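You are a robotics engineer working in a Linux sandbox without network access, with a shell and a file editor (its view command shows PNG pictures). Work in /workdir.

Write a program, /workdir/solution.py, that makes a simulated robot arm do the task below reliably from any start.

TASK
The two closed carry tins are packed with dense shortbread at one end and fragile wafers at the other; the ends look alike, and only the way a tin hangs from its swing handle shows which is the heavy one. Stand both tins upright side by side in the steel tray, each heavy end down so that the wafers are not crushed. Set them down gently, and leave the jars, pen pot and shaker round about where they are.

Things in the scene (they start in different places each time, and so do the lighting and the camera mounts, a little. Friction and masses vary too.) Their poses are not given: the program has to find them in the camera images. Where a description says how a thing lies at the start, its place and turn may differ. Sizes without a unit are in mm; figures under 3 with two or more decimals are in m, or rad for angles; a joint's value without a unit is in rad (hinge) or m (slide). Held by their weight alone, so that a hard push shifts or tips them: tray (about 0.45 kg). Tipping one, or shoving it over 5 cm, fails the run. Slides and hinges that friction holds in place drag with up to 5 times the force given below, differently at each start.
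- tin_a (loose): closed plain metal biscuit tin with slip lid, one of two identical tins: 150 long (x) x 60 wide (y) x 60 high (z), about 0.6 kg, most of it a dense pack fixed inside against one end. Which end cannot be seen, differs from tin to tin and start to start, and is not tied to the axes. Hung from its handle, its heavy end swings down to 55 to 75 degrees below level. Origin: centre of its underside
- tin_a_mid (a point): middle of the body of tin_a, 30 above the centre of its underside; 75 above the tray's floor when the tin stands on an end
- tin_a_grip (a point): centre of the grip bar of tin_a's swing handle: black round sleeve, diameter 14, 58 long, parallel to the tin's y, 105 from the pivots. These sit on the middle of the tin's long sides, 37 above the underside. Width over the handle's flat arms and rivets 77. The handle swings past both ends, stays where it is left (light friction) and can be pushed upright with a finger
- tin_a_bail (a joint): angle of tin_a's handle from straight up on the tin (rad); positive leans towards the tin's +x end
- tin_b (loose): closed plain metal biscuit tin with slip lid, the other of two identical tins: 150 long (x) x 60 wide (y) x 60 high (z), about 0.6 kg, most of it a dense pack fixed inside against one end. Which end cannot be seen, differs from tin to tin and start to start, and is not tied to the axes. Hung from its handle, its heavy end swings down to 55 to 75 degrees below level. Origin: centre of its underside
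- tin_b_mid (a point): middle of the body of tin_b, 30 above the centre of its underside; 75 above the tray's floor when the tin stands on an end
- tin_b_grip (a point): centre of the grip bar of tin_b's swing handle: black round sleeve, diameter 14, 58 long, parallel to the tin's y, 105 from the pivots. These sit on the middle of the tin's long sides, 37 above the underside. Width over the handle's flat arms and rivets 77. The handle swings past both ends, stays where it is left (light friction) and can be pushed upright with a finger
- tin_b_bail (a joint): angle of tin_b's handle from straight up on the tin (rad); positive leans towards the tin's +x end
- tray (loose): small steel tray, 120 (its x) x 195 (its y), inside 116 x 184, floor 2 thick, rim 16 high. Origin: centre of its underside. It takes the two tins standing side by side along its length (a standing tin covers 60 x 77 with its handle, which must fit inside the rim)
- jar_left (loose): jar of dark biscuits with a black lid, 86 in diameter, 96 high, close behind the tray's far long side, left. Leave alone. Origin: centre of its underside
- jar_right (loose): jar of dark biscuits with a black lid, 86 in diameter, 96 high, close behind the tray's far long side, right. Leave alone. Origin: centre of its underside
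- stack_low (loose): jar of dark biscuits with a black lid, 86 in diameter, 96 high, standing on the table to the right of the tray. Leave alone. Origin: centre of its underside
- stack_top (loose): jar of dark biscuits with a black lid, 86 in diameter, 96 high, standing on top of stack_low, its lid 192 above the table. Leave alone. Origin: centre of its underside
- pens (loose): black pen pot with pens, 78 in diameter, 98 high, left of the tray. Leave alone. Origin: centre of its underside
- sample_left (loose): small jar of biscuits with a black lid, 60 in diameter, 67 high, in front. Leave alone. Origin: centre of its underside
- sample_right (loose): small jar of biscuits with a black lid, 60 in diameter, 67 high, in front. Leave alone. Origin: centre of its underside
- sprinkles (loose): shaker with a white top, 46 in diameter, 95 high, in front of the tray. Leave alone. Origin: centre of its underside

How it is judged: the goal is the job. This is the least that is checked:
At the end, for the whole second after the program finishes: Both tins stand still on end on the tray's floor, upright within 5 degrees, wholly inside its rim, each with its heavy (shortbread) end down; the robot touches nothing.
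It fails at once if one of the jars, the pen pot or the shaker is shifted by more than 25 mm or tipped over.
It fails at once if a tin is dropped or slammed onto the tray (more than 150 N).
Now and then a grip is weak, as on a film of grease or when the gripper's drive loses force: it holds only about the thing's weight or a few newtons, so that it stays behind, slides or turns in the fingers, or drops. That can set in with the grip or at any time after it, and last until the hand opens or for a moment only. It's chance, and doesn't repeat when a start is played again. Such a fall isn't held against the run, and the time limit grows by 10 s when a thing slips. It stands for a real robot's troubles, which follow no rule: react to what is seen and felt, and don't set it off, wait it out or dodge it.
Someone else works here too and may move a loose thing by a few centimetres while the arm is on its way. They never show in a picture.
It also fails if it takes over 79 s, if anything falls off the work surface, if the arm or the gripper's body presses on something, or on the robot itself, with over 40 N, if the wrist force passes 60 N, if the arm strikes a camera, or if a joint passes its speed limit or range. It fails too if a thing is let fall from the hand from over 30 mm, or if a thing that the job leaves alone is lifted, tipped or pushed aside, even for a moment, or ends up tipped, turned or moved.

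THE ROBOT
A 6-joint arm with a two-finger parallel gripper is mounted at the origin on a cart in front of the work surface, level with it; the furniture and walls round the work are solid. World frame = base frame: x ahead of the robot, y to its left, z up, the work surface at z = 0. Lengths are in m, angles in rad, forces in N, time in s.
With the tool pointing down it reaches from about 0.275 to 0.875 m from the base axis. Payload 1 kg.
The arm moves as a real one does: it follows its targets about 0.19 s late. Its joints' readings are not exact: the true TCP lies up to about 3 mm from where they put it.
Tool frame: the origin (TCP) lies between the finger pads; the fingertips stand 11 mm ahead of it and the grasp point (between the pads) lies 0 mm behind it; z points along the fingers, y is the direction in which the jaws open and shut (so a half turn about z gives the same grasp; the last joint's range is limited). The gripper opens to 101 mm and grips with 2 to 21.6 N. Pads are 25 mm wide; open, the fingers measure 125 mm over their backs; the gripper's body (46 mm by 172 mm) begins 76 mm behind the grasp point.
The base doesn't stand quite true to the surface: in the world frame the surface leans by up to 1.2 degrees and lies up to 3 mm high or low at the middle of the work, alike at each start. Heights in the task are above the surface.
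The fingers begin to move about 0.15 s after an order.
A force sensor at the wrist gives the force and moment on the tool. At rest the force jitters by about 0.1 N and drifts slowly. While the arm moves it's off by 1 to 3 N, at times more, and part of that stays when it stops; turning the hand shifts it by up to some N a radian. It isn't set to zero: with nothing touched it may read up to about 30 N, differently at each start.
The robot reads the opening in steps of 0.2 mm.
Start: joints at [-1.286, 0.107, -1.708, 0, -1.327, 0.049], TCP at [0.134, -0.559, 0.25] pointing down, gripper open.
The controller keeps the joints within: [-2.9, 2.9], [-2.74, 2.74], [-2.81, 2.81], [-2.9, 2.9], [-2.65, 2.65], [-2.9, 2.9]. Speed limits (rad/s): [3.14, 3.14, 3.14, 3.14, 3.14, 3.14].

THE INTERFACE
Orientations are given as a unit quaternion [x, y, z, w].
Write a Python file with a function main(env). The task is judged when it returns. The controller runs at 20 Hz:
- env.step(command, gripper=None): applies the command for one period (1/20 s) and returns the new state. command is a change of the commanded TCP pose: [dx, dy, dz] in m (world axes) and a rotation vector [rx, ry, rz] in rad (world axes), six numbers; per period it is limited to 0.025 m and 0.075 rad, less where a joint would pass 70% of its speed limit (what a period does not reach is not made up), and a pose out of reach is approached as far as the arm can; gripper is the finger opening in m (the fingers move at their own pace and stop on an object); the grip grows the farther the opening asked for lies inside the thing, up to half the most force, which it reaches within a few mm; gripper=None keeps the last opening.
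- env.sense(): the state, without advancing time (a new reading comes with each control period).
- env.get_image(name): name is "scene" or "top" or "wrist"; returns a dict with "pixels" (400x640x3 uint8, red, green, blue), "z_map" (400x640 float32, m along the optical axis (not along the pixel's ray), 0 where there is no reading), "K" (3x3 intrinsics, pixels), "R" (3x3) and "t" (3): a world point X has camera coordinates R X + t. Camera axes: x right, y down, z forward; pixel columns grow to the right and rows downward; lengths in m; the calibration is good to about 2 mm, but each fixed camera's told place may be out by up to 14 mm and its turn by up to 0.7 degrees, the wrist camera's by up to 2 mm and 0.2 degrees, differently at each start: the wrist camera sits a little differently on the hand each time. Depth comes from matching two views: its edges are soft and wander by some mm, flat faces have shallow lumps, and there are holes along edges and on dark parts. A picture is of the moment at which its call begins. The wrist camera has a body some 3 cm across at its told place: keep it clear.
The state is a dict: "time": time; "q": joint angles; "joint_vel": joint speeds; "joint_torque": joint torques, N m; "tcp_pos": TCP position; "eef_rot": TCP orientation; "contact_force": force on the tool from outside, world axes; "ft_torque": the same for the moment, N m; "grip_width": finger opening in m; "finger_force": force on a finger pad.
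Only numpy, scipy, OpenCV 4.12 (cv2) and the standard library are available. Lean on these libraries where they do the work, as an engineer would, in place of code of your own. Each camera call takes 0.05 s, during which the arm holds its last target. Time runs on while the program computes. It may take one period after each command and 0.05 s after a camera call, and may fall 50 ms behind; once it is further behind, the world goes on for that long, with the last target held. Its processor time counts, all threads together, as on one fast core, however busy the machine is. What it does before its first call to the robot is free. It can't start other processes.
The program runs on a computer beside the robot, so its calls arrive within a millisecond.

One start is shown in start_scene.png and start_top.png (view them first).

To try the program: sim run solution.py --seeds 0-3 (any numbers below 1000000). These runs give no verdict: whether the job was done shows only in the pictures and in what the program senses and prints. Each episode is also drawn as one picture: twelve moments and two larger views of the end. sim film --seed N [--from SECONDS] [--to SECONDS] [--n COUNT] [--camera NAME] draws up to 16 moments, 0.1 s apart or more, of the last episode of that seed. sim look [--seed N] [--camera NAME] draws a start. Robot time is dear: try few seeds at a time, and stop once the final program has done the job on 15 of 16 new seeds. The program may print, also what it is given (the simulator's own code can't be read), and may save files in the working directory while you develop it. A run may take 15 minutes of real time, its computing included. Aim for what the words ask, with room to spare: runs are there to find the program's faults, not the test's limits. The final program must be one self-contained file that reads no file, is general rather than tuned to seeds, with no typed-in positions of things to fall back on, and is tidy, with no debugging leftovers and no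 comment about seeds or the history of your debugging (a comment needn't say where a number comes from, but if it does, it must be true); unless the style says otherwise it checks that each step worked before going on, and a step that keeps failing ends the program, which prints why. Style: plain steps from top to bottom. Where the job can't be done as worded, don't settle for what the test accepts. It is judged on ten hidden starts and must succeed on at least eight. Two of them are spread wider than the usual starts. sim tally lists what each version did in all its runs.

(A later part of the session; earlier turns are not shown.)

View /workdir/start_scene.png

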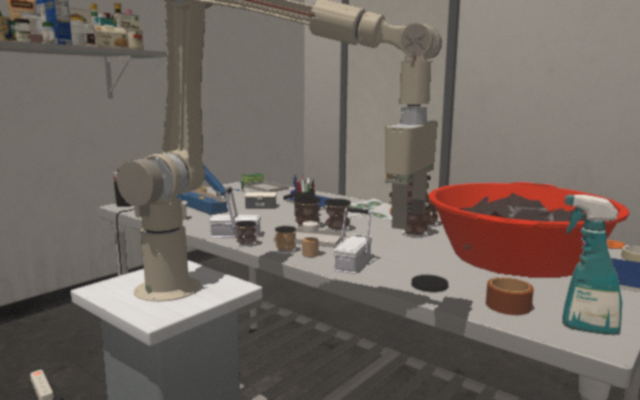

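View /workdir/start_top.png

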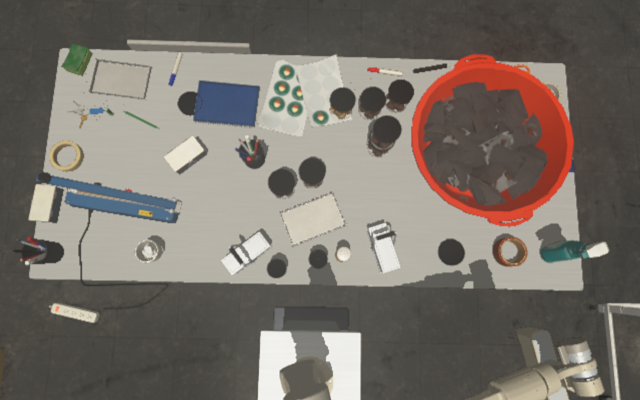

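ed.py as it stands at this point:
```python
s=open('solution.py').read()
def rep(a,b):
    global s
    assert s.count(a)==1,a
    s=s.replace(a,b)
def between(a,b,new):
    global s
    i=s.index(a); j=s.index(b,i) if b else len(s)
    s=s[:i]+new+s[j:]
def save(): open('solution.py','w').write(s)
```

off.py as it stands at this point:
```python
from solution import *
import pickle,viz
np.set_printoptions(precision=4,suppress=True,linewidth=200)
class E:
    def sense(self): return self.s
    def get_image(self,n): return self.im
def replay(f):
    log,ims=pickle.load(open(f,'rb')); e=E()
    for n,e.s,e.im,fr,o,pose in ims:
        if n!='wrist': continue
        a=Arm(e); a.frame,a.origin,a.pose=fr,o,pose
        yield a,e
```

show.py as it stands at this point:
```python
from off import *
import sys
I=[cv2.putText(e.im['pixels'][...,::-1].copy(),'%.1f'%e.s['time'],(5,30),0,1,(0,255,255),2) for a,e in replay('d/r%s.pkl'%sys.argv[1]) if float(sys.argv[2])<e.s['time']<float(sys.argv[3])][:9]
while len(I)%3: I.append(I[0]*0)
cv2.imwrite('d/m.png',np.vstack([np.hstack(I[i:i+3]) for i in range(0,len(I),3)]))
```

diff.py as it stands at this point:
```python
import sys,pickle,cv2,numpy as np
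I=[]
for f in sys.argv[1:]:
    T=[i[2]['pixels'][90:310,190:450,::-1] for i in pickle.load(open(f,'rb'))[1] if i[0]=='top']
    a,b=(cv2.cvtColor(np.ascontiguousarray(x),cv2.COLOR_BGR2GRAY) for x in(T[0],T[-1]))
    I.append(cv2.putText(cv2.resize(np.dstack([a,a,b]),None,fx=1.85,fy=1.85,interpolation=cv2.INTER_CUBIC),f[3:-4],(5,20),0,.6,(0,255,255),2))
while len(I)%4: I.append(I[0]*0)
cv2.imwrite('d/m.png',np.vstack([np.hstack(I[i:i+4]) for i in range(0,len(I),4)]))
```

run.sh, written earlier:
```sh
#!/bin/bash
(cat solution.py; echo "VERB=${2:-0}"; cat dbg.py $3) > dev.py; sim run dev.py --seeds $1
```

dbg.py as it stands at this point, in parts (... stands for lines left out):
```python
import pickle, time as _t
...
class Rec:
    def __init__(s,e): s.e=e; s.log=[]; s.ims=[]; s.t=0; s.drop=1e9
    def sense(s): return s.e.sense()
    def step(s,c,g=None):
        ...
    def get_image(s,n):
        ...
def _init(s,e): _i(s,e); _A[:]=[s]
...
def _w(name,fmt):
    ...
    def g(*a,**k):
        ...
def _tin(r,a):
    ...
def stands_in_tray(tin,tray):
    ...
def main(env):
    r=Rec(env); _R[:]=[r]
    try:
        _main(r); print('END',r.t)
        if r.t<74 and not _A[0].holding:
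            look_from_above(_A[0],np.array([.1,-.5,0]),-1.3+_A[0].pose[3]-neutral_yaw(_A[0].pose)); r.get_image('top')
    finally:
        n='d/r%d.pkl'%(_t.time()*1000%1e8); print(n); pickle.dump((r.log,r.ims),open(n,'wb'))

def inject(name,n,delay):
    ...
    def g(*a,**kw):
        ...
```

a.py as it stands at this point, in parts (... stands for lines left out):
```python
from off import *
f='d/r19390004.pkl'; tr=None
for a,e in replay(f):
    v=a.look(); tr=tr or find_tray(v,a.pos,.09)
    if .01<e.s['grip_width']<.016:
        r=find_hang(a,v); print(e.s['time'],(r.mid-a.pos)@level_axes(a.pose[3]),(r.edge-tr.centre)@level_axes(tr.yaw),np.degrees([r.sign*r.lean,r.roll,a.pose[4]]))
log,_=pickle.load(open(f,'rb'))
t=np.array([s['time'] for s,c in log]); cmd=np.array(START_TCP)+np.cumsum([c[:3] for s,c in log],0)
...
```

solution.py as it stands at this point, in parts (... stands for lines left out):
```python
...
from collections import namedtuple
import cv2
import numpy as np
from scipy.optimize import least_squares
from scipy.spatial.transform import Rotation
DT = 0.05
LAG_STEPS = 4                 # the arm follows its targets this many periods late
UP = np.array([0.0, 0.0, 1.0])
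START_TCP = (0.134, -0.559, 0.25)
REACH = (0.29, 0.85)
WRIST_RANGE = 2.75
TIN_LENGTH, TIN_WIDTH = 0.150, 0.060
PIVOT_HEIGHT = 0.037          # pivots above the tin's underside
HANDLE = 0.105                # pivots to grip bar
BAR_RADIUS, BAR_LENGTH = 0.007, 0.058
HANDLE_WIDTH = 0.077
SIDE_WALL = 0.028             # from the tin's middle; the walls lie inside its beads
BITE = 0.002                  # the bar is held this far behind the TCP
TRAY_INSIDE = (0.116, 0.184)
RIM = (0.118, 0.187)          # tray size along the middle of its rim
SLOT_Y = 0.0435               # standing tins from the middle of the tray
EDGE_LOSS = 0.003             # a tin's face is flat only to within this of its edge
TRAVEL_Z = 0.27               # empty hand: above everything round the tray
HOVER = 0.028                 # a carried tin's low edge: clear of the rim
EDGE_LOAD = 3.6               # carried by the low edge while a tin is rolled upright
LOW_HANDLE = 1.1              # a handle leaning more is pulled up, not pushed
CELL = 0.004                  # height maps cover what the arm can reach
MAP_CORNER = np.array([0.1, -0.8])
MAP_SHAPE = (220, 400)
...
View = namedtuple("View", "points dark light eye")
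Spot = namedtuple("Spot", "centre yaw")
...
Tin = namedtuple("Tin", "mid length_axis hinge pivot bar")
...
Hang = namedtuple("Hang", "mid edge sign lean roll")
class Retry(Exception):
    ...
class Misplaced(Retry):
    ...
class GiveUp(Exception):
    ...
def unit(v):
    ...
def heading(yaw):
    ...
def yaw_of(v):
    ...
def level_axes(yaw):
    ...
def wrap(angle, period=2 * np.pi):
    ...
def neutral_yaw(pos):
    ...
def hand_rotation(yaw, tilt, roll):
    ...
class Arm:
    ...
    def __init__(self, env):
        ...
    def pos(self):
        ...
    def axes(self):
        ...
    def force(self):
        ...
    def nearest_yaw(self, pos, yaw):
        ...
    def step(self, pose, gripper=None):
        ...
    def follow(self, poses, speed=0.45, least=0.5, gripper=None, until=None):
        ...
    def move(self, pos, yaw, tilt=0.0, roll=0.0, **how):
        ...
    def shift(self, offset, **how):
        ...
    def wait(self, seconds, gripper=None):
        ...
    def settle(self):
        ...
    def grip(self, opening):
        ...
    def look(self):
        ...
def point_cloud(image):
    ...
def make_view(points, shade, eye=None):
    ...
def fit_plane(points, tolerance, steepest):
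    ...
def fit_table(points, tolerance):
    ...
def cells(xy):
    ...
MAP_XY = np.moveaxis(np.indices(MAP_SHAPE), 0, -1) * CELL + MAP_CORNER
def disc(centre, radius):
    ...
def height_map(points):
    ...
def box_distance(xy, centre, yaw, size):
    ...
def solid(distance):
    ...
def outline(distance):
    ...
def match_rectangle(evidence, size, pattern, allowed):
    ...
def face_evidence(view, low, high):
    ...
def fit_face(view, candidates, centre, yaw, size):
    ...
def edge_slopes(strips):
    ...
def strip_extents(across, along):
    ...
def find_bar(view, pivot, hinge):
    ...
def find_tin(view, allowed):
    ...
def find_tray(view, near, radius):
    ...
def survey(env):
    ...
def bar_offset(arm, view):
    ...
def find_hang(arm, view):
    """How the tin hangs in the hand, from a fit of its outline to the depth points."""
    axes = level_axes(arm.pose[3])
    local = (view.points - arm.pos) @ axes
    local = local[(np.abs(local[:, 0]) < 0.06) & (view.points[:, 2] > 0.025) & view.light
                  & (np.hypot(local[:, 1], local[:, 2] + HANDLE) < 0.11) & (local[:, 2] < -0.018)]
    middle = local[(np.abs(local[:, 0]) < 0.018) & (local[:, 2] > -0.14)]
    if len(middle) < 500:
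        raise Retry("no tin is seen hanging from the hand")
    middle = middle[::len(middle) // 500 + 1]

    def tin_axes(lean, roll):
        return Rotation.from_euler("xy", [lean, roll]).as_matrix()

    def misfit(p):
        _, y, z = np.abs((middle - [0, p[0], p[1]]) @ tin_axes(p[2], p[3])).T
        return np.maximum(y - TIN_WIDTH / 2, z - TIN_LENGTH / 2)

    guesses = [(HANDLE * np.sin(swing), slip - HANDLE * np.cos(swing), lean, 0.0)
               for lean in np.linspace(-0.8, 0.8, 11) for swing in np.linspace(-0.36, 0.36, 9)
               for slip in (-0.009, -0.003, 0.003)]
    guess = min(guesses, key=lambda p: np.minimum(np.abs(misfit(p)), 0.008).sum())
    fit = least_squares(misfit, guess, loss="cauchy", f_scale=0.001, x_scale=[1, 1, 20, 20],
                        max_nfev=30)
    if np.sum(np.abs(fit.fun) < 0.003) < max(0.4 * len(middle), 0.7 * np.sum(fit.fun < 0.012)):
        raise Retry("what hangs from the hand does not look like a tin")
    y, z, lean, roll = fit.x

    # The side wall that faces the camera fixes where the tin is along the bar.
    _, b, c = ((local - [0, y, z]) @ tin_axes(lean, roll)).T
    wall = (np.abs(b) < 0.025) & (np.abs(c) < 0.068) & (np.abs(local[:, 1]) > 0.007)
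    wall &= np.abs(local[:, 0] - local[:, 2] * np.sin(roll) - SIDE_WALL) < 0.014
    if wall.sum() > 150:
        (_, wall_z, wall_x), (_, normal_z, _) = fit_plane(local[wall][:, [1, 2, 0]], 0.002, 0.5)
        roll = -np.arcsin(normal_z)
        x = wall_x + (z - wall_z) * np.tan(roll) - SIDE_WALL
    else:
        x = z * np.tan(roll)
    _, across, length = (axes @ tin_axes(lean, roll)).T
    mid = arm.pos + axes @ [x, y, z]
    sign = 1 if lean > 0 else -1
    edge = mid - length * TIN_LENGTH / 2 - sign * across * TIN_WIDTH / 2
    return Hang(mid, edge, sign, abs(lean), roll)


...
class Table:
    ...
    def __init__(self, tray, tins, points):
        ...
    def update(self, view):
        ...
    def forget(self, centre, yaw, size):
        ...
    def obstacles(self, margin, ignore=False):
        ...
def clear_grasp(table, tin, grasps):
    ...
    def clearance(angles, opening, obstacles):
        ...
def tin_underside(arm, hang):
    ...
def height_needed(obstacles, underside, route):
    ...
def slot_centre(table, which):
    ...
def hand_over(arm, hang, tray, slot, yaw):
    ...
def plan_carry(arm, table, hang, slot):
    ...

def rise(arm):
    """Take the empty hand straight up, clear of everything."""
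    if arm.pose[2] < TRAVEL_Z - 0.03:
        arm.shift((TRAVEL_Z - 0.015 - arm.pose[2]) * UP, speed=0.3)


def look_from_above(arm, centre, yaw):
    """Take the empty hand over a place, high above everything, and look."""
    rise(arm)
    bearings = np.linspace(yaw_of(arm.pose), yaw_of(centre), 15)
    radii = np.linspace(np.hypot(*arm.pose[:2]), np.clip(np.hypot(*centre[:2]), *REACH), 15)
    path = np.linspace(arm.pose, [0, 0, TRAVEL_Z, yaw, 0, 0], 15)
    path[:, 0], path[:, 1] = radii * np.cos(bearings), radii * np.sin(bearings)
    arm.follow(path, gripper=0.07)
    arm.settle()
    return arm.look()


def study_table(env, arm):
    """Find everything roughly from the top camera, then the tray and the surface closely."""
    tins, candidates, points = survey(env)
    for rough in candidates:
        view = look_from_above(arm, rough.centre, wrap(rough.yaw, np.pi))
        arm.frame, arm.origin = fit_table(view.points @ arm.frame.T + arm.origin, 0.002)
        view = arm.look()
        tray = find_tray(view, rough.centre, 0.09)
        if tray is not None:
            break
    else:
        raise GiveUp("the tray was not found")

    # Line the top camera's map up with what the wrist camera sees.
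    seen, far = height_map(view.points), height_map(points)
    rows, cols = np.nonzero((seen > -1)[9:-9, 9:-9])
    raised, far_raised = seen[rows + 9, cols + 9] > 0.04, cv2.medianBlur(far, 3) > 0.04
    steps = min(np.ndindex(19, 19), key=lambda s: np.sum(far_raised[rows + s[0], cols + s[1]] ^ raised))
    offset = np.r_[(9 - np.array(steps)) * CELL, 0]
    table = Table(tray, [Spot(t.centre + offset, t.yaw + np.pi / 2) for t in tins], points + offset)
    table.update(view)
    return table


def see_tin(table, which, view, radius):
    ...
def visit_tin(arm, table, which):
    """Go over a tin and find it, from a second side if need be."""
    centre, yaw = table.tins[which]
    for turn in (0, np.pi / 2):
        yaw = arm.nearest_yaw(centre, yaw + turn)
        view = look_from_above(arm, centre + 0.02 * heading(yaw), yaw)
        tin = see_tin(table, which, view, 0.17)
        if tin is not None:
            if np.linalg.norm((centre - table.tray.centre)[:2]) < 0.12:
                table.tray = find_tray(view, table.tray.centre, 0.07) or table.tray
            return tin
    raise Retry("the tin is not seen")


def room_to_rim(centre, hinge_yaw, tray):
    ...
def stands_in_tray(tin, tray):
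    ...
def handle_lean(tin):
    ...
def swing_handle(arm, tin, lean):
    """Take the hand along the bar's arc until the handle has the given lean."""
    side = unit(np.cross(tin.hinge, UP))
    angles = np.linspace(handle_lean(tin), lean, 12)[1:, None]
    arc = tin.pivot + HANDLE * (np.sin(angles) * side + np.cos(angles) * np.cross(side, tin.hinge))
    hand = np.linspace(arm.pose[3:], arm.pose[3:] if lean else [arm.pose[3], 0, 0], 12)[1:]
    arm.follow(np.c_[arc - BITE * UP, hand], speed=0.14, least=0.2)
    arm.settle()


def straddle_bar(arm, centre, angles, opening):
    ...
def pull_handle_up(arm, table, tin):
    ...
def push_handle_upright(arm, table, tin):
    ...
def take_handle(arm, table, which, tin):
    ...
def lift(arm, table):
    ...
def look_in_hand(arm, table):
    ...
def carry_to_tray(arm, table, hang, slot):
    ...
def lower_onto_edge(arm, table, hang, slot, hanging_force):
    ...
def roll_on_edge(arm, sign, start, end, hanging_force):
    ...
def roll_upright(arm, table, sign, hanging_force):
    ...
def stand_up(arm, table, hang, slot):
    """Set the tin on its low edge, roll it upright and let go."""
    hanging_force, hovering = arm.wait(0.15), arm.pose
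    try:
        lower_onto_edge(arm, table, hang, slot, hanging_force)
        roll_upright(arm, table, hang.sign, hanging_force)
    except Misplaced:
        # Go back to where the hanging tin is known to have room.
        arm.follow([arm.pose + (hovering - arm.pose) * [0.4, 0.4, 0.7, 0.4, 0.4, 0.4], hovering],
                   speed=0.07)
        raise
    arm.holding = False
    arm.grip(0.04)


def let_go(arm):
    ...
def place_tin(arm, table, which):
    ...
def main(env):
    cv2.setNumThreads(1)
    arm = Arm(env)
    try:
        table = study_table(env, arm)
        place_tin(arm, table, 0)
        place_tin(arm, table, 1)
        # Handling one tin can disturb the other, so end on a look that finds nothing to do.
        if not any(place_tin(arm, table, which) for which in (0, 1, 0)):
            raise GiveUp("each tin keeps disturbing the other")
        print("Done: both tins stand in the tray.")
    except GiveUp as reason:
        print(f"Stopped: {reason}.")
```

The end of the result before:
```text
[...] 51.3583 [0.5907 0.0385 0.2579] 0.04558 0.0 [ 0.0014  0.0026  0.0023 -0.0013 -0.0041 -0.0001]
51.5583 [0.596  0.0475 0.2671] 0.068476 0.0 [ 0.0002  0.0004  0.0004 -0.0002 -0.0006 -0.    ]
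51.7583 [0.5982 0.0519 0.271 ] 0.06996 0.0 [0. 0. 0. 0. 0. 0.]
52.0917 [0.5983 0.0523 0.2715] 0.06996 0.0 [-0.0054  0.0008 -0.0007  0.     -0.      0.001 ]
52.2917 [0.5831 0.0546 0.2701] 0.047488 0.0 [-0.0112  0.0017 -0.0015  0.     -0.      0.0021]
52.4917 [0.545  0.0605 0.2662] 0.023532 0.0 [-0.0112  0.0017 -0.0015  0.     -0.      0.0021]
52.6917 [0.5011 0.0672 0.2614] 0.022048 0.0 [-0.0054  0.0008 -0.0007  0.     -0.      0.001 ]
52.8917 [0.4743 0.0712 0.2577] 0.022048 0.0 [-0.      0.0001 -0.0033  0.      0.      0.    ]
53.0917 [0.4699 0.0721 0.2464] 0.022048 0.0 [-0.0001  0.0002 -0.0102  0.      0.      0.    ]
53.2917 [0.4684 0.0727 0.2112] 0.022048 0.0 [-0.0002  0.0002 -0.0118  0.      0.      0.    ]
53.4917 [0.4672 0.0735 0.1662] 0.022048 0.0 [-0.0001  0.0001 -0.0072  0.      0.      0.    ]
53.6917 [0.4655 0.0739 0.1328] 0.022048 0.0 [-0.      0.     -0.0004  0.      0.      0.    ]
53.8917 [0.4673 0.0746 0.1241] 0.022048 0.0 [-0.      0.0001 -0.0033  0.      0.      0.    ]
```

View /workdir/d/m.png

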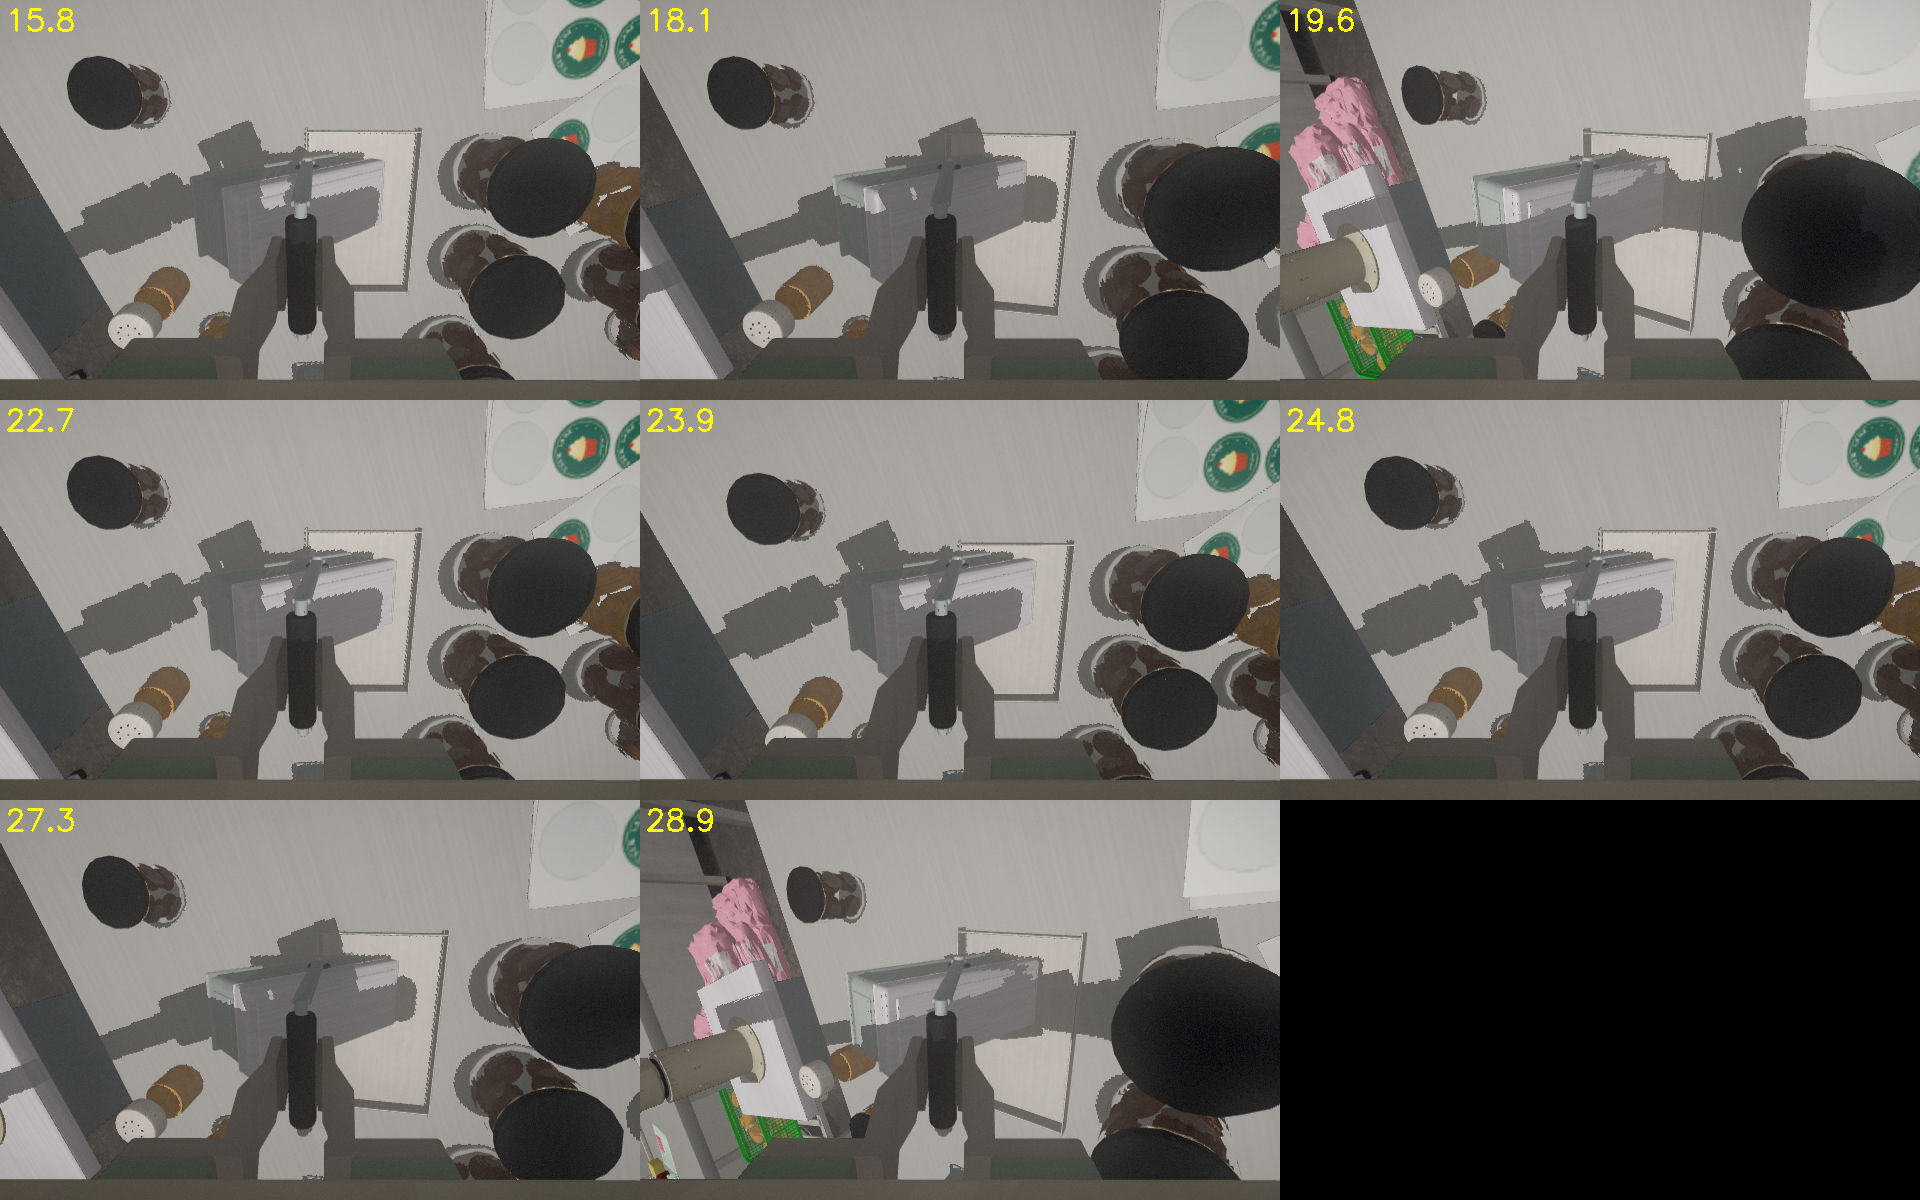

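```bash
cd /workdir; python3 - <<'E'
from ed import *
rep('''    axes = level_axes(arm.pose[3])
    local = (view.points - arm.pos) @ axes
''','''    yaw, tilt = arm.pose[3:5]
    axes = Rotation.from_euler("xz", [tilt, yaw]).as_matrix()
    local = (view.points - arm.pos) @ axes
''')
between("    guesses = [(HANDLE","    guess = min(",'''    off_centre = PIVOT_HEIGHT - TIN_WIDTH / 2
    guesses = [(HANDLE * np.sin(swing),
                slip - HANDLE * np.cos(swing) - off_centre * abs(np.sin(lean)), lean, 0.0)
               for lean in np.linspace(-0.98, 0.98, 15) for swing in np.linspace(-0.3, 0.3, 11)
               for slip in (-0.008, -0.003, 0.002)]
''')
rep('''    sign = 1 if lean > 0 else -1
''','''    lean += tilt
    sign = 1 if lean > 0 else -1
''')
rep('''        # Go back to where the hanging tin is known to have room.
''','''        # Level the hand, then go back to where the hanging tin is known to have room.
        roll_on_edge(arm, hang.sign, (0, -hang.sign * arm.pose[4]), (0, 0), hanging_force)
''')
save()
d=open('dbg.py').read().replace("pickle.dump((r.log,r.ims),open(n,'wb'))","pickle.dump((r.log,r.ims[:34]),open(n,'wb'))");open('dbg.py','w').write(d)
E
cat > a.py <<'E'
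from off import *
import glob
n=0
for f in ['d/r19390004.pkl','d/r19362385.pkl']+sorted(glob.glob('old/r1[789]*')):
  try:
   for a,e in replay(f):
    if .01<e.s['grip_width']<.016:
        n+=1
        try: r=find_hang(a,a.look())
        except Retry as x: print(f,e.s['time'],x); continue
        d=np.linalg.norm(r.mid-a.pos)
        if not .099<d<.112 or (a.pos[2]<.197 and abs(r.edge[2]-.001)>.004) or abs(a.pose[4])>.3: print(f,e.s['time'],d.round(4),r.edge,np.degrees([r.sign*r.lean,r.roll,a.pose[4]]))
  except EOFError: pass
print(n)
E
python3 a.py; python3 show.py 19390004 50 80
```

View /workdir/d/m.png

```text
d/r19390004.pkl 19.5583 0.1078 [0.621  0.0268 0.0003] [-16.8993   1.445   28.2324]
d/r19390004.pkl 28.8583 0.1117 [0.6213 0.0269 0.0002] [-17.2671   1.0264  32.2682]
d/r19390004.pkl 32.2583 0.1151 [0.6208 0.0283 0.0275] [-49.3356   0.9608   0.    ]
d/r19390004.pkl 33.4583 0.1151 [0.623  0.0414 0.0275] [-49.3424   0.9268   0.    ]
d/r19390004.pkl 34.3583 0.1151 [0.6189 0.0293 0.0277] [-49.4769   0.7979   0.    ]
d/r19390004.pkl 36.7083 0.1151 [0.6208 0.0271 0.0009] [-40.4364   0.9439   9.7403]
d/r19390004.pkl 38.3583 0.1151 [0.6213 0.027  0.0003] [-18.1053   0.9102  32.7473]
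d/r19390004.pkl 41.7583 0.1182 [0.6173 0.0304 0.0241] [-48.8158   0.4768   0.    ]
d/r19390004.pkl 42.9583 0.1182 [0.6232 0.0413 0.0241] [-48.9291   0.5337   0.    ]
d/r19390004.pkl 43.8583 0.1182 [0.6183 0.0282 0.0241] [-48.778    0.9629   0.    ]
d/r19390004.pkl 46.2083 0.1182 [0.6221 0.0277 0.0008] [-40.0756   0.6579   9.7403]
d/r19390004.pkl 47.8083 0.1181 [0.6222 0.0276 0.0002] [-18.4925   0.6245  32.1846]
d/r19362385.pkl 33.175 0.1074 [ 0.49   -0.0188  0.0009] [ 17.0611   1.5138 -22.7873]
295
```

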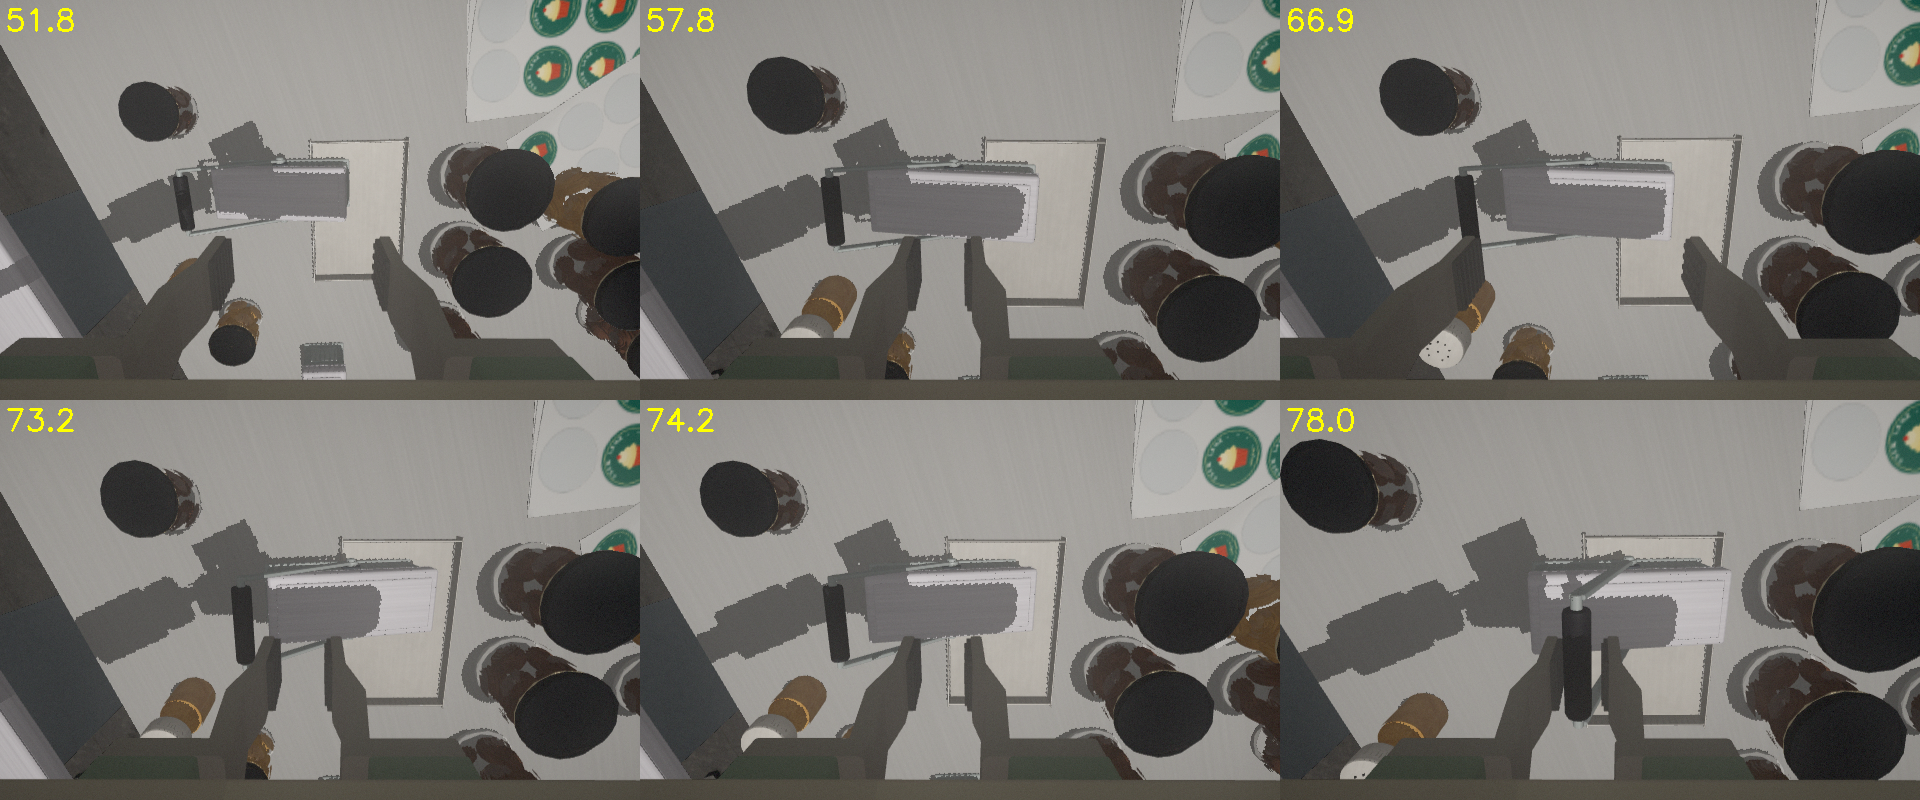

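```bash
cd /workdir; rm d/r19381712.pkl d/r19399021.pkl; mv d/r*.pkl old/; bash run.sh 1015,1009,10 | grep -v "drawn\|printed\|stands in\|clear_g"
```

```text
seed 1015: ran (48.21 s, 0.81 s of it while the program computed)
  peaks (forces smoothed over 0.04 s; joint_speed as a share of its limit): {'wrist_N': 6.27, 'joint_speed': 0.54}
     11.2 plan_carry h 0.028 slot [0.     0.0435 0.    ] turn 2.42 lean 45
     19.5 roll_on_edge [35.6  9. ] -> [17.2 27.4] load 5.8
     20.9 roll_on_edge [16.8 27.2] -> [ 0.  12.9] load 3.4
     22.2 roll_on_edge [ 1.2 13.3] -> [0. 0.] load 3.2
       in tray [0.0032 0.0457 0.0744] bar 0.011 skew -0.6 tilt 1.5
     33.1 plan_carry h 0.028 slot [ 0.     -0.0424  0.    ] turn -1.61 lean 28
     39.3 roll_on_edge [28.1  0.1] -> [17.2 11. ] load 4.5
     40.6 roll_on_edge [15.8  9.8] -> [0. 0.] load 4.1
       in tray [-0.     -0.0442  0.0743] bar 0.007 skew -0.3 tilt 1.5
       in tray [0.003  0.0439 0.0743] bar 0.011 skew -0.5 tilt 1.5
    Done: both tins stand in the tray.
    END 43.5417
    d/r19792991.pkl
seed 1009: ran (45.48 s, 0.82 s of it while the program computed)
  peaks (forces smoothed over 0.04 s; joint_speed as a share of its limit): {'wrist_N': 5.95, 'joint_speed': 0.5}
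     10.8 plan_carry h 0.028 slot [0.     0.0435 0.    ] turn 1.61 lean 29
     17.2 roll_on_edge [29.2  0.3] -> [17.2 12.2] load 5.2
     18.5 roll_on_edge [14.7 10.7] -> [0. 0.] load 3.7
       in tray [-0.0006  0.0457  0.0746] bar 0.005 skew 0.1 tilt 1.7
     28.2 plan_carry h 0.028 slot [ 0.014  -0.0424  0.    ] turn 0.24 lean 45
     35.2 roll_on_edge [36.1  9.5] -> [18.1 27.5] load 5.8
     36.7 roll_on_edge [17.9 27.1] -> [ 0.  12.8] load 3.8
     38.0 roll_on_edge [ 0.6 13.3] -> [0. 0.] load 4.0
       in tray [ 0.0175 -0.0391  0.075 ] bar 0.023 skew 1.2 tilt 1.7
       in tray [-0.0004  0.0455  0.0748] bar 0.005 skew 0.6 tilt 1.7
    Done: both tins stand in the tray.
    END 40.8583
    d/r19790075.pkl
seed 10: ran (43.96 s, 0.71 s of it while the program computed)
  peaks (forces smoothed over 0.04 s; joint_speed as a share of its limit): {'wrist_N': 6.42, 'joint_speed': 0.27}
     11.8 plan_carry h 0.028 slot [ 0.014  -0.0435  0.    ] turn -0.58 lean 44
     18.9 roll_on_edge [34.8  9.6] -> [17.2 27.2] load 4.9
     20.2 roll_on_edge [16.5 27.1] -> [ 0.  12.8] load 4.1
     21.4 roll_on_edge [ 1.2 11.2] -> [0. 0.] load 4.5
       in tray [ 0.0186 -0.0464  0.0748] bar 0.032 skew -0.8 tilt 1.3
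     30.8 plan_carry h 0.028 slot [0.     0.0421 0.    ] turn -0.93 lean 17
     36.8 roll_on_edge [16.6  3.4] -> [0. 0.] load 5.0
       in tray [0.0073 0.0423 0.0748] bar 0.01 skew 0.1 tilt 1.5
       in tray [ 0.0184 -0.0458  0.0747] bar 0.031 skew 0.4 tilt 1.4
    Done: both tins stand in the tray.
    END 39.7083
    d/r19788599.pkl
3 run
```

```bash
cd /workdir; cat > a.py <<'E'
from off import *
f='d/r19788599.pkl'; tr=None
for a,e in replay(f):
    v=a.look(); tr=tr or find_tray(v,a.pos,.09)
    if .01<e.s['grip_width']<.016 and e.s['time']>30:
        r=find_hang(a,v); print(e.s['time'],(r.mid-a.pos)@level_axes(a.pose[3]),(r.edge-tr.centre)@level_axes(tr.yaw),np.degrees([r.sign*r.lean,r.roll,a.pose[4]]))
        L=(v.points-a.pos)@level_axes(a.pose[3]); m=(abs(L[:,0])<.018)&(np.hypot(L[:,1],L[:,2]+.105)<.11)&(L[:,2]<-.018)&(L[:,2]>-.14); print('   ',m.sum(),(m&v.light).sum(),(m&v.light&(abs(L[:,1])>.06)).sum())
E
python3 a.py; python3 show.py 19788599 33 38
cat > i.py <<'E'
_ru=roll_on_edge; _k=[0]
def roll_on_edge(*a):
    _ru(*a); _k[0]+=1
    if _k[0]==2: raise Misplaced('FORCED')
E
bash run.sh 8 0 i.py | grep -v "drawn\|printed\|stands in\|clear_g"; cp d/m.png d/n.png; python3 diff.py d/r*.pkl; python3 -c "
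import cv2,numpy as np
cv2.imwrite('d/m.png',np.vstack([cv2.imread('d/n.png'),cv2.imread('d/m.png')[:,:1920]]))"
```

View /workdir/d/m.png

```text
30.8083 [-0.0025 -0.0066 -0.1047] [-0.0598  0.1934  0.0263] [16.9437  0.0447  0.    ]
    4291 4291 0
32.3583 [-0.0027 -0.0128 -0.1066] [-0.0313  0.0568  0.0251] [16.916   0.1671  0.    ]
    5897 5693 1422
33.3083 [-0.0028 -0.0138 -0.1069] [-0.0262  0.0416  0.0241] [16.6943  0.0157  0.    ]
    5789 5441 1176
35.3583 [-0.0029 -0.013  -0.1064] [-0.0225  0.042  -0.0029] [16.6059  0.1044  0.    ]
    6792 6077 1772
36.7583 [-0.0024 -0.0042 -0.1025] [-0.019   0.0413 -0.0016] [ 1.6243 -0.0287  3.4192]
    5466 3941 1216
seed 8: ran (51.57 s, 0.82 s of it while the program computed)
  peaks (forces smoothed over 0.04 s; joint_speed as a share of its limit): {'wrist_N': 6.26, 'joint_speed': 0.54}
     11.6 plan_carry h 0.028 slot [ 0.     -0.0435  0.    ] turn 0.79 lean 21
     17.6 roll_on_edge [21.3  0.5] -> [0. 0.] load 4.9
       in tray [-0.0003 -0.0418  0.0743] bar 0.005 skew 0.0 tilt 1.4
     28.0 plan_carry h 0.028 slot [0.014  0.0443 0.    ] turn -1.97 lean 40
     35.4 roll_on_edge [31.1  8.8] -> [17.2 22.7] load 5.5
     37.0 roll_on_edge [ 0.  23.6] -> [0. 0.] load 3.9
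    Tin 2, at 38.0 s: FORCED.
     38.8 plan_carry h 0.028 slot [0.     0.0443 0.    ] turn -0.00 lean 20
     44.3 roll_on_edge [19.7 -0.4] -> [0. 0.] load 5.1
       in tray [0.0005 0.0423 0.0744] bar 0.008 skew -0.6 tilt 1.3
       in tray [ 0.0002 -0.0442  0.0744] bar 0.005 skew 0.2 tilt 1.4
    Done: both tins stand in the tray.
    END 47.1917
    d/r19965671.pkl
1 run
```

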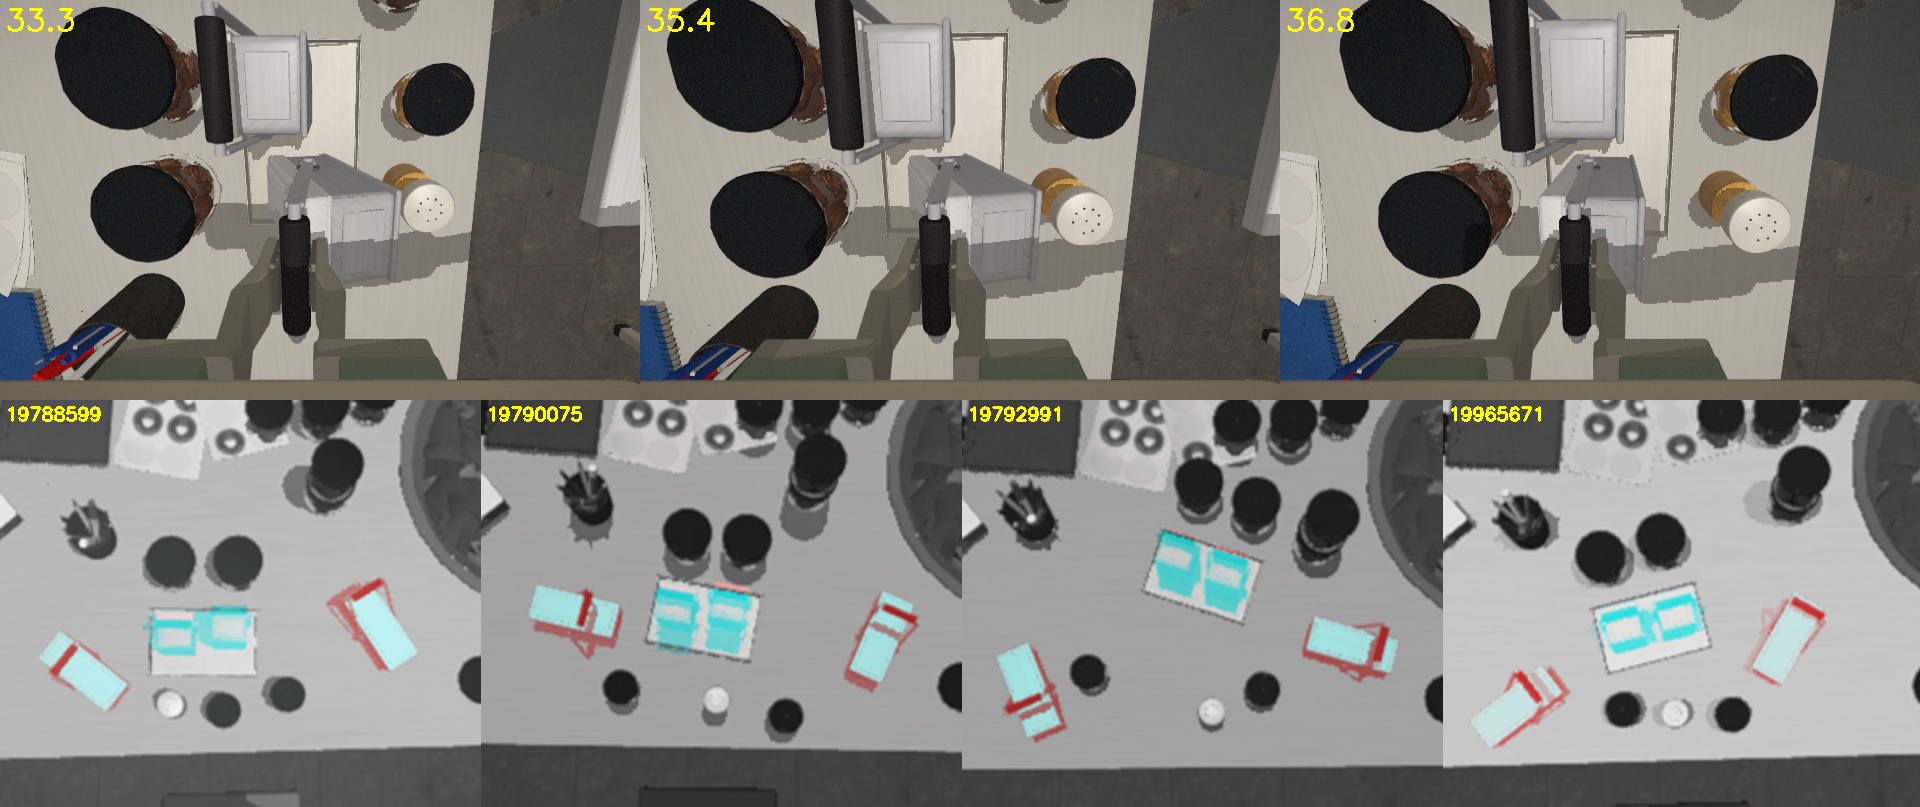

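```bash
cd /workdir; python3 - <<'E'
from ed import *
rep('''    fit = least_squares(misfit, guess,''','''    seen = len(middle)
    middle = middle[misfit(guess) < 0.012]
    fit = least_squares(misfit, guess,''')
rep("max(0.4 * len(middle), 0.7 * np.sum(fit.fun < 0.012))","max(0.4 * seen, 0.7 * len(middle))")
rep('''    # The side wall that faces''','''    # With no long face in view, the end's edge farther from the bar places the tin across it.
    _, b, c = ((middle - [0, y, z]) @ tin_axes(lean, roll)).T
    on_end = c > TIN_LENGTH / 2 - 0.004
    if on_end.mean() > 0.93:
        outward = np.sign(y - np.sin(lean) * TIN_LENGTH / 2)
        slide = outward * (np.percentile(outward * b[on_end], 99) + EDGE_LOSS - TIN_WIDTH / 2)
        y, z = y + slide * np.cos(lean), z + slide * np.sin(lean)

    # The side wall that faces''')
save()
E
cat > a.py <<'E'
from off import *
import glob
S=[]
for f in sorted(glob.glob('d/r*.pkl'))+sorted(glob.glob('old/r1[78]*')):
   for a,e in replay(f):
    if .01<e.s['grip_width']<.016:
        try: r=find_hang(a,a.look())
        except Retry as x: print(f,e.s['time'],x); continue
        m=(r.mid-a.pos)@level_axes(a.pose[3]); p=m[1:]+.007*np.array([r.sign*np.cos(r.lean),np.sin(r.lean)])
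        if a.pos[2]>.205: S.append(p)
        if '65671' in f or '88599' in f or (a.pos[2]>.205 and abs(p[0])>.005) or (a.pos[2]<.197 and abs(r.edge[2]-.001)>.003): print(f,e.s['time'],p,r.edge,np.degrees([r.sign*r.lean,r.roll,a.pose[4]]))
print(len(S),np.mean(S,0),np.std(S,0))
E
python3 a.py; python3 show.py 19965671 33 39
```

View /workdir/d/m.png

```text
d/r19788599.pkl 11.8083 [-0.0022 -0.1026] [ 0.5251 -0.2495  0.0312] [43.5121  1.4485  0.    ]
d/r19788599.pkl 14.1583 [-0.0022 -0.1025] [ 0.4698 -0.0126  0.0322] [43.5197  1.5071  0.    ]
d/r19788599.pkl 15.1083 [-0.0024 -0.1026] [0.4734 0.0019 0.0314] [43.3658  1.5884  0.    ]
d/r19788599.pkl 17.4583 [-0.0175 -0.1011] [0.4787 0.0015 0.0015] [34.7876  1.5355 -9.7403]
d/r19788599.pkl 18.8583 [-0.0478 -0.0908] [0.4783 0.0013 0.0007] [ 16.505    1.5217 -27.3392]
d/r19788599.pkl 20.2083 [-0.0243 -0.0999] [ 0.4784 -0.0012  0.0012] [  1.209   -0.0138 -13.0152]
d/r19788599.pkl 21.3583 [-0.0034 -0.102 ] [ 0.4816 -0.0014  0.0013] [ 2.1652 -0.0736 -1.8496]
d/r19788599.pkl 30.8083 [ 0.0005 -0.1025] [0.4324 0.2401 0.0289] [16.9437  0.044   0.    ]
d/r19788599.pkl 32.3583 [ 0.0008 -0.1024] [0.4642 0.1023 0.0297] [17.2048  0.3057  0.    ]
d/r19788599.pkl 33.3083 [ 0.0003 -0.1026] [0.4694 0.0868 0.0288] [16.9775  0.1311  0.    ]
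d/r19788599.pkl 35.3583 [ 0.0005 -0.1024] [0.4722 0.0873 0.0016] [16.7817  0.262   0.    ]
d/r19788599.pkl 36.7583 [ 0.0063 -0.1022] [0.4722 0.0864 0.0009] [ 1.6687 -0.0699  3.4192]
d/r19965671.pkl 11.575 [ 0.0007 -0.1029] [ 0.4877 -0.1843  0.0276] [-21.2497   0.4765   0.    ]
d/r19965671.pkl 13.275 [ 0.0006 -0.1029] [ 0.5094 -0.0155  0.0279] [-21.3417   0.3811   0.    ]
d/r19965671.pkl 14.175 [ 0.0004 -0.1029] [ 0.5078 -0.0032  0.028 ] [-21.3884   0.3255   0.    ]
d/r19965671.pkl 16.025 [ 0.0008 -0.1028] [ 0.5074 -0.0034  0.0009] [-21.2721   0.2952   0.    ]
d/r19965671.pkl 17.575 [-0.0004 -0.1029] [ 0.5077 -0.0025  0.0002] [-1.2573 -0.0834 -0.4627]
d/r19965671.pkl 28.0333 [ 0.0004 -0.103 ] [0.3764 0.2905 0.0298] [40.4269  1.5088  0.    ]
d/r19965671.pkl 30.7333 [ 0.0003 -0.1029] [0.4966 0.0982 0.0301] [40.2568  1.353   0.    ]
d/r19965671.pkl 31.6333 [ 0.0003 -0.1029] [0.5018 0.089  0.03  ] [40.2207  1.4287  0.    ]
d/r19965671.pkl 34.1333 [-0.0161 -0.1017] [0.5047 0.0893 0.0005] [31.096   1.449  -9.7403]
d/r19965671.pkl 38.8333 [ 0.0007 -0.103 ] [0.4737 0.0807 0.028 ] [19.6669  0.4547  0.    ]
d/r19965671.pkl 40.0333 [ 0.0009 -0.1029] [0.4855 0.0986 0.028 ] [19.5994  0.3104  0.    ]
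d/r19965671.pkl 40.9833 [ 0.0009 -0.1029] [0.4887 0.0863 0.0281] [19.6448  0.3915  0.    ]
d/r19965671.pkl 42.8333 [ 0.0012 -0.1027] [0.4895 0.0851 0.001 ] [19.7033  0.4076  0.    ]
d/r19965671.pkl 44.3333 [ 0.0017 -0.1023] [0.4923 0.0846 0.0004] [ 1.9428 -0.0098 -0.3864]
old/r17243293.pkl 12.0667 [ 0.0057 -0.1024] [ 0.4931 -0.2739  0.0278] [-29.8924   0.7948   0.    ]
old/r17243293.pkl 15.6167 [ 0.0059 -0.1023] [ 0.5015 -0.027   0.0289] [-29.9548   0.7651   0.    ]
old/r17243293.pkl 16.5667 [ 0.006  -0.1023] [ 0.4986 -0.0135  0.0283] [-29.7133   0.5707   0.    ]
old/r17387863.pkl 19.725 [-0.0069 -0.1022] [0.467  0.2034 0.0289] [-17.6944  -0.006    0.    ]
old/r17387863.pkl 21.475 [-0.0069 -0.1023] [0.5555 0.0736 0.0293] [-17.5936  -0.1622   0.    ]
old/r17387863.pkl 22.425 [-0.007  -0.1022] [0.56   0.0621 0.029 ] [-17.7363  -0.1336   0.    ]
old/r17503112.pkl 11.9583 [-0.0075 -0.1029] [0.4624 0.3464 0.0279] [33.7152  1.1831  0.    ]
old/r17503112.pkl 15.2083 [-0.0074 -0.1029] [0.5127 0.1658 0.0292] [33.7404  1.0613  0.    ]
old/r17503112.pkl 16.1083 [-0.0075 -0.1029] [0.5142 0.153  0.0283] [33.6764  0.9409  0.    ]
old/r17503112.pkl 38.9333 [-0.0062 -0.1026] [ 0.501  -0.1002  0.028 ] [-19.1845   0.7219   0.    ]
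old/r17503112.pkl 40.3833 [-0.0061 -0.1026] [0.5617 0.0435 0.0284] [-19.1871   0.7627   0.    ]
old/r17503112.pkl 41.2833 [-0.006  -0.1026] [0.5637 0.0596 0.0285] [-19.1409   0.8463   0.    ]
old/r17948671.pkl 48.2417 [ 0.0146 -0.1018] [0.5067 0.0834 0.0311] [41.2181  0.9929  0.    ]
old/r17948671.pkl 49.5417 [ 0.0148 -0.1017] [0.4928 0.0991 0.0318] [41.4076  1.079   0.    ]
old/r17948671.pkl 50.4917 [ 0.0147 -0.1018] [0.4946 0.0858 0.0311] [41.2853  1.2282  0.    ]
old/r18479361.pkl 30.2333 [ 0.0056 -0.1028] [0.5548 0.0727 0.0276] [29.5463  0.7836  0.    ]
old/r18479361.pkl 31.5333 [ 0.0055 -0.1028] [0.6252 0.0622 0.0277] [29.2793  0.4749  0.    ]
old/r18479361.pkl 32.4333 [ 0.0058 -0.1027] [0.6288 0.048  0.0279] [29.4392  0.6704  0.    ]
old/r18666824.pkl 30.5667 [-0.0055 -0.103 ] [ 0.4439 -0.2455  0.0272] [-28.5652   0.5242   0.    ]
old/r18666824.pkl 33.4167 [-0.0055 -0.1029] [ 0.4946 -0.0783  0.028 ] [-28.4753   0.4493   0.    ]
old/r18666824.pkl 34.3667 [-0.0055 -0.1029] [ 0.4936 -0.0646  0.0277] [-28.5441   0.5379   0.    ]
183 [ 0.0001 -0.1027] [0.0028 0.0003]
```

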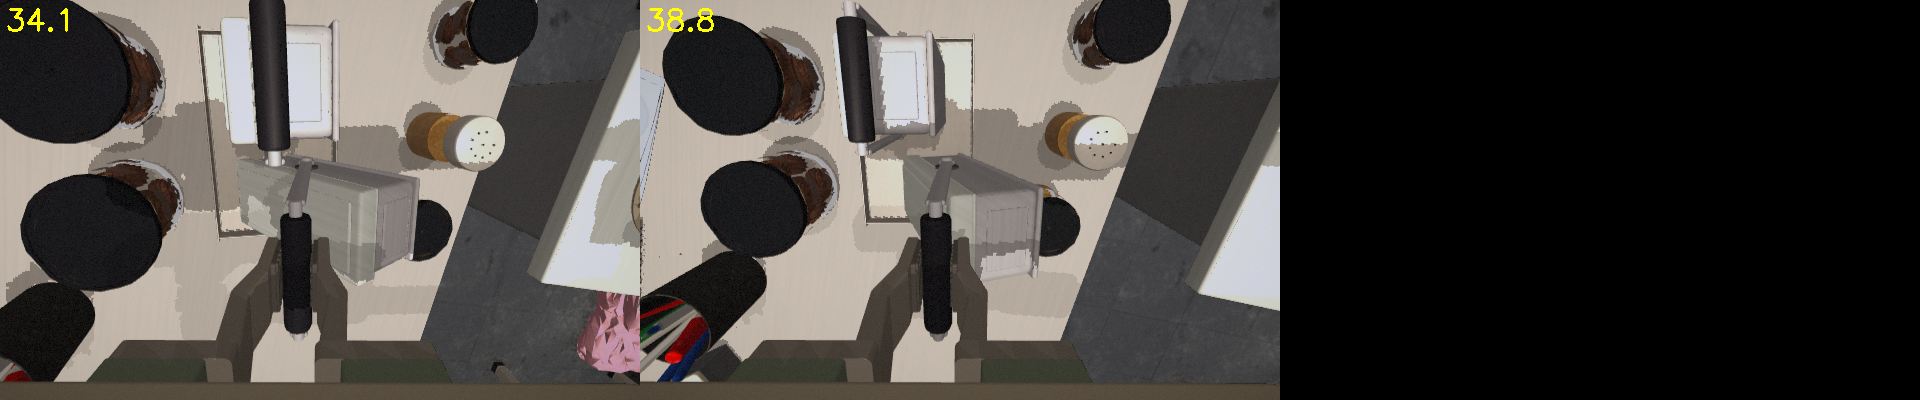

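```bash
cd /workdir; python3 - <<'E'
from ed import *
rep('''def look_from_above(arm, centre, yaw):
    """Take the empty hand over a place, high above everything, and look."""''','''def travel(arm, centre, yaw):
    """Take the empty hand over a place, high above everything."""''')
rep('''    arm.settle()
    return arm.look()
''','''    arm.settle()
''')
rep('''        view = look_from_above(arm, rough.centre, wrap(rough.yaw, np.pi))
        arm.frame, arm.origin = fit_table(view.points @''','''        travel(arm, rough.centre, wrap(rough.yaw, np.pi))
        arm.frame, arm.origin = fit_table(arm.look().points @''')
rep('''        view = look_from_above(arm, centre + 0.02 * heading(yaw), yaw)
''','''        travel(arm, centre + 0.02 * heading(yaw), yaw)
        view = arm.look()
''')
rep('''        print("Done:''','''        if arm.state["time"] < TIME_LIMIT - 8:
            twist = arm.pose[3] - neutral_yaw(arm.pose)
            travel(arm, START_TCP, neutral_yaw(START_TCP) + twist)
        print("Done:''')
rep("DT = 0.05\n","DT = 0.05\nTIME_LIMIT = 79\n")
save()
E
sim run solution.py --seeds 2000-2007 | grep -v "printed:\|drawn"
```

```text
seed 2000: ran (28.02 s, 0.92 s of it while the program computed)
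  peaks (forces smoothed over 0.04 s; joint_speed as a share of its limit): {'wrist_N': 5.38, 'joint_speed': 0.55}
    Tin 1, at 21.2 s: there is no room for the hand at the handle.
    Tin 1, at 22.6 s: there is no room for the hand at the handle.
    Tin 1, at 23.7 s: there is no room for the hand at the handle.
    Tin 1, at 24.9 s: there is no room for the hand at the handle.
    Tin 1, at 26.2 s: there is no room for the hand at the handle.
    Stopped: tin 1 could not be stood in the tray.
seed 2001: ran (44.14 s, 0.69 s of it while the program computed)
  peaks (forces smoothed over 0.04 s; joint_speed as a share of its limit): {'wrist_N': 7.57, 'joint_speed': 0.51}
    Tin 1 stands in the tray, 7 mm from the rim.
    Tin 2 stands in the tray, 12 mm from the rim.
    Tin 1 stands in the tray, 9 mm from the rim.
    Done: both tins stand in the tray.
seed 2002: ran (43.95 s, 0.7 s of it while the program computed)
  peaks (forces smoothed over 0.04 s; joint_speed as a share of its limit): {'wrist_N': 6.12, 'joint_speed': 0.55}
    Tin 1 stands in the tray, 12 mm from the rim.
    Tin 2 stands in the tray, 9 mm from the rim.
    Tin 1 stands in the tray, 10 mm from the rim.
    Done: both tins stand in the tray.
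seed 2003: ran (45.18 s, 0.73 s of it while the program computed)
  peaks (forces smoothed over 0.04 s; joint_speed as a share of its limit): {'wrist_N': 6.49, 'joint_speed': 0.3}
    Tin 1 stands in the tray, 9 mm from the rim.
    Tin 2 stands in the tray, 9 mm from the rim.
    Tin 1 stands in the tray, 10 mm from the rim.
    Done: both tins stand in the tray.
seed 2004: ran (44.35 s, 0.7 s of it while the program computed)
  peaks (forces smoothed over 0.04 s; joint_speed as a share of its limit): {'wrist_N': 6.25, 'joint_speed': 0.52}
    Tin 1 stands in the tray, 9 mm from the rim.
    Tin 2 stands in the tray, 12 mm from the rim.
    Tin 1 stands in the tray, 10 mm from the rim.
    Done: both tins stand in the tray.
seed 2005: ran (43.14 s, 0.79 s of it while the program computed)
  peaks (forces smoothed over 0.04 s; joint_speed as a share of its limit): {'wrist_N': 6.13, 'joint_speed': 0.52}
    Tin 1 stands in the tray, 8 mm from the rim.
    Tin 2 stands in the tray, 9 mm from the rim.
    Tin 1 stands in the tray, 10 mm from the rim.
    Done: both tins stand in the tray.
seed 2006: ran (48.21 s, 0.61 s of it while the program computed)
  peaks (forces smoothed over 0.04 s; joint_speed as a share of its limit): {'wrist_N': 6.25, 'joint_speed': 0.39}
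    Tin 1 stands in the tray, 13 mm from the rim.
    Tin 2 stands in the tray, 10 mm from the rim.
    Tin 1 stands in the tray, 10 mm from the rim.
    Done: both tins stand in the tray.
seed 2007: ran (47.96 s, 0.76 s of it while the program computed)
  peaks (forces smoothed over 0.04 s; joint_speed as a share of its limit): {'wrist_N': 7.05, 'joint_speed': 0.56}
    Tin 1 stands in the tray, 11 mm from the rim.
    Tin 2 stands in the tray, 10 mm from the rim.
    Tin 1 stands in the tray, 10 mm from the rim.
    Done: both tins stand in the tray.
8 run
```

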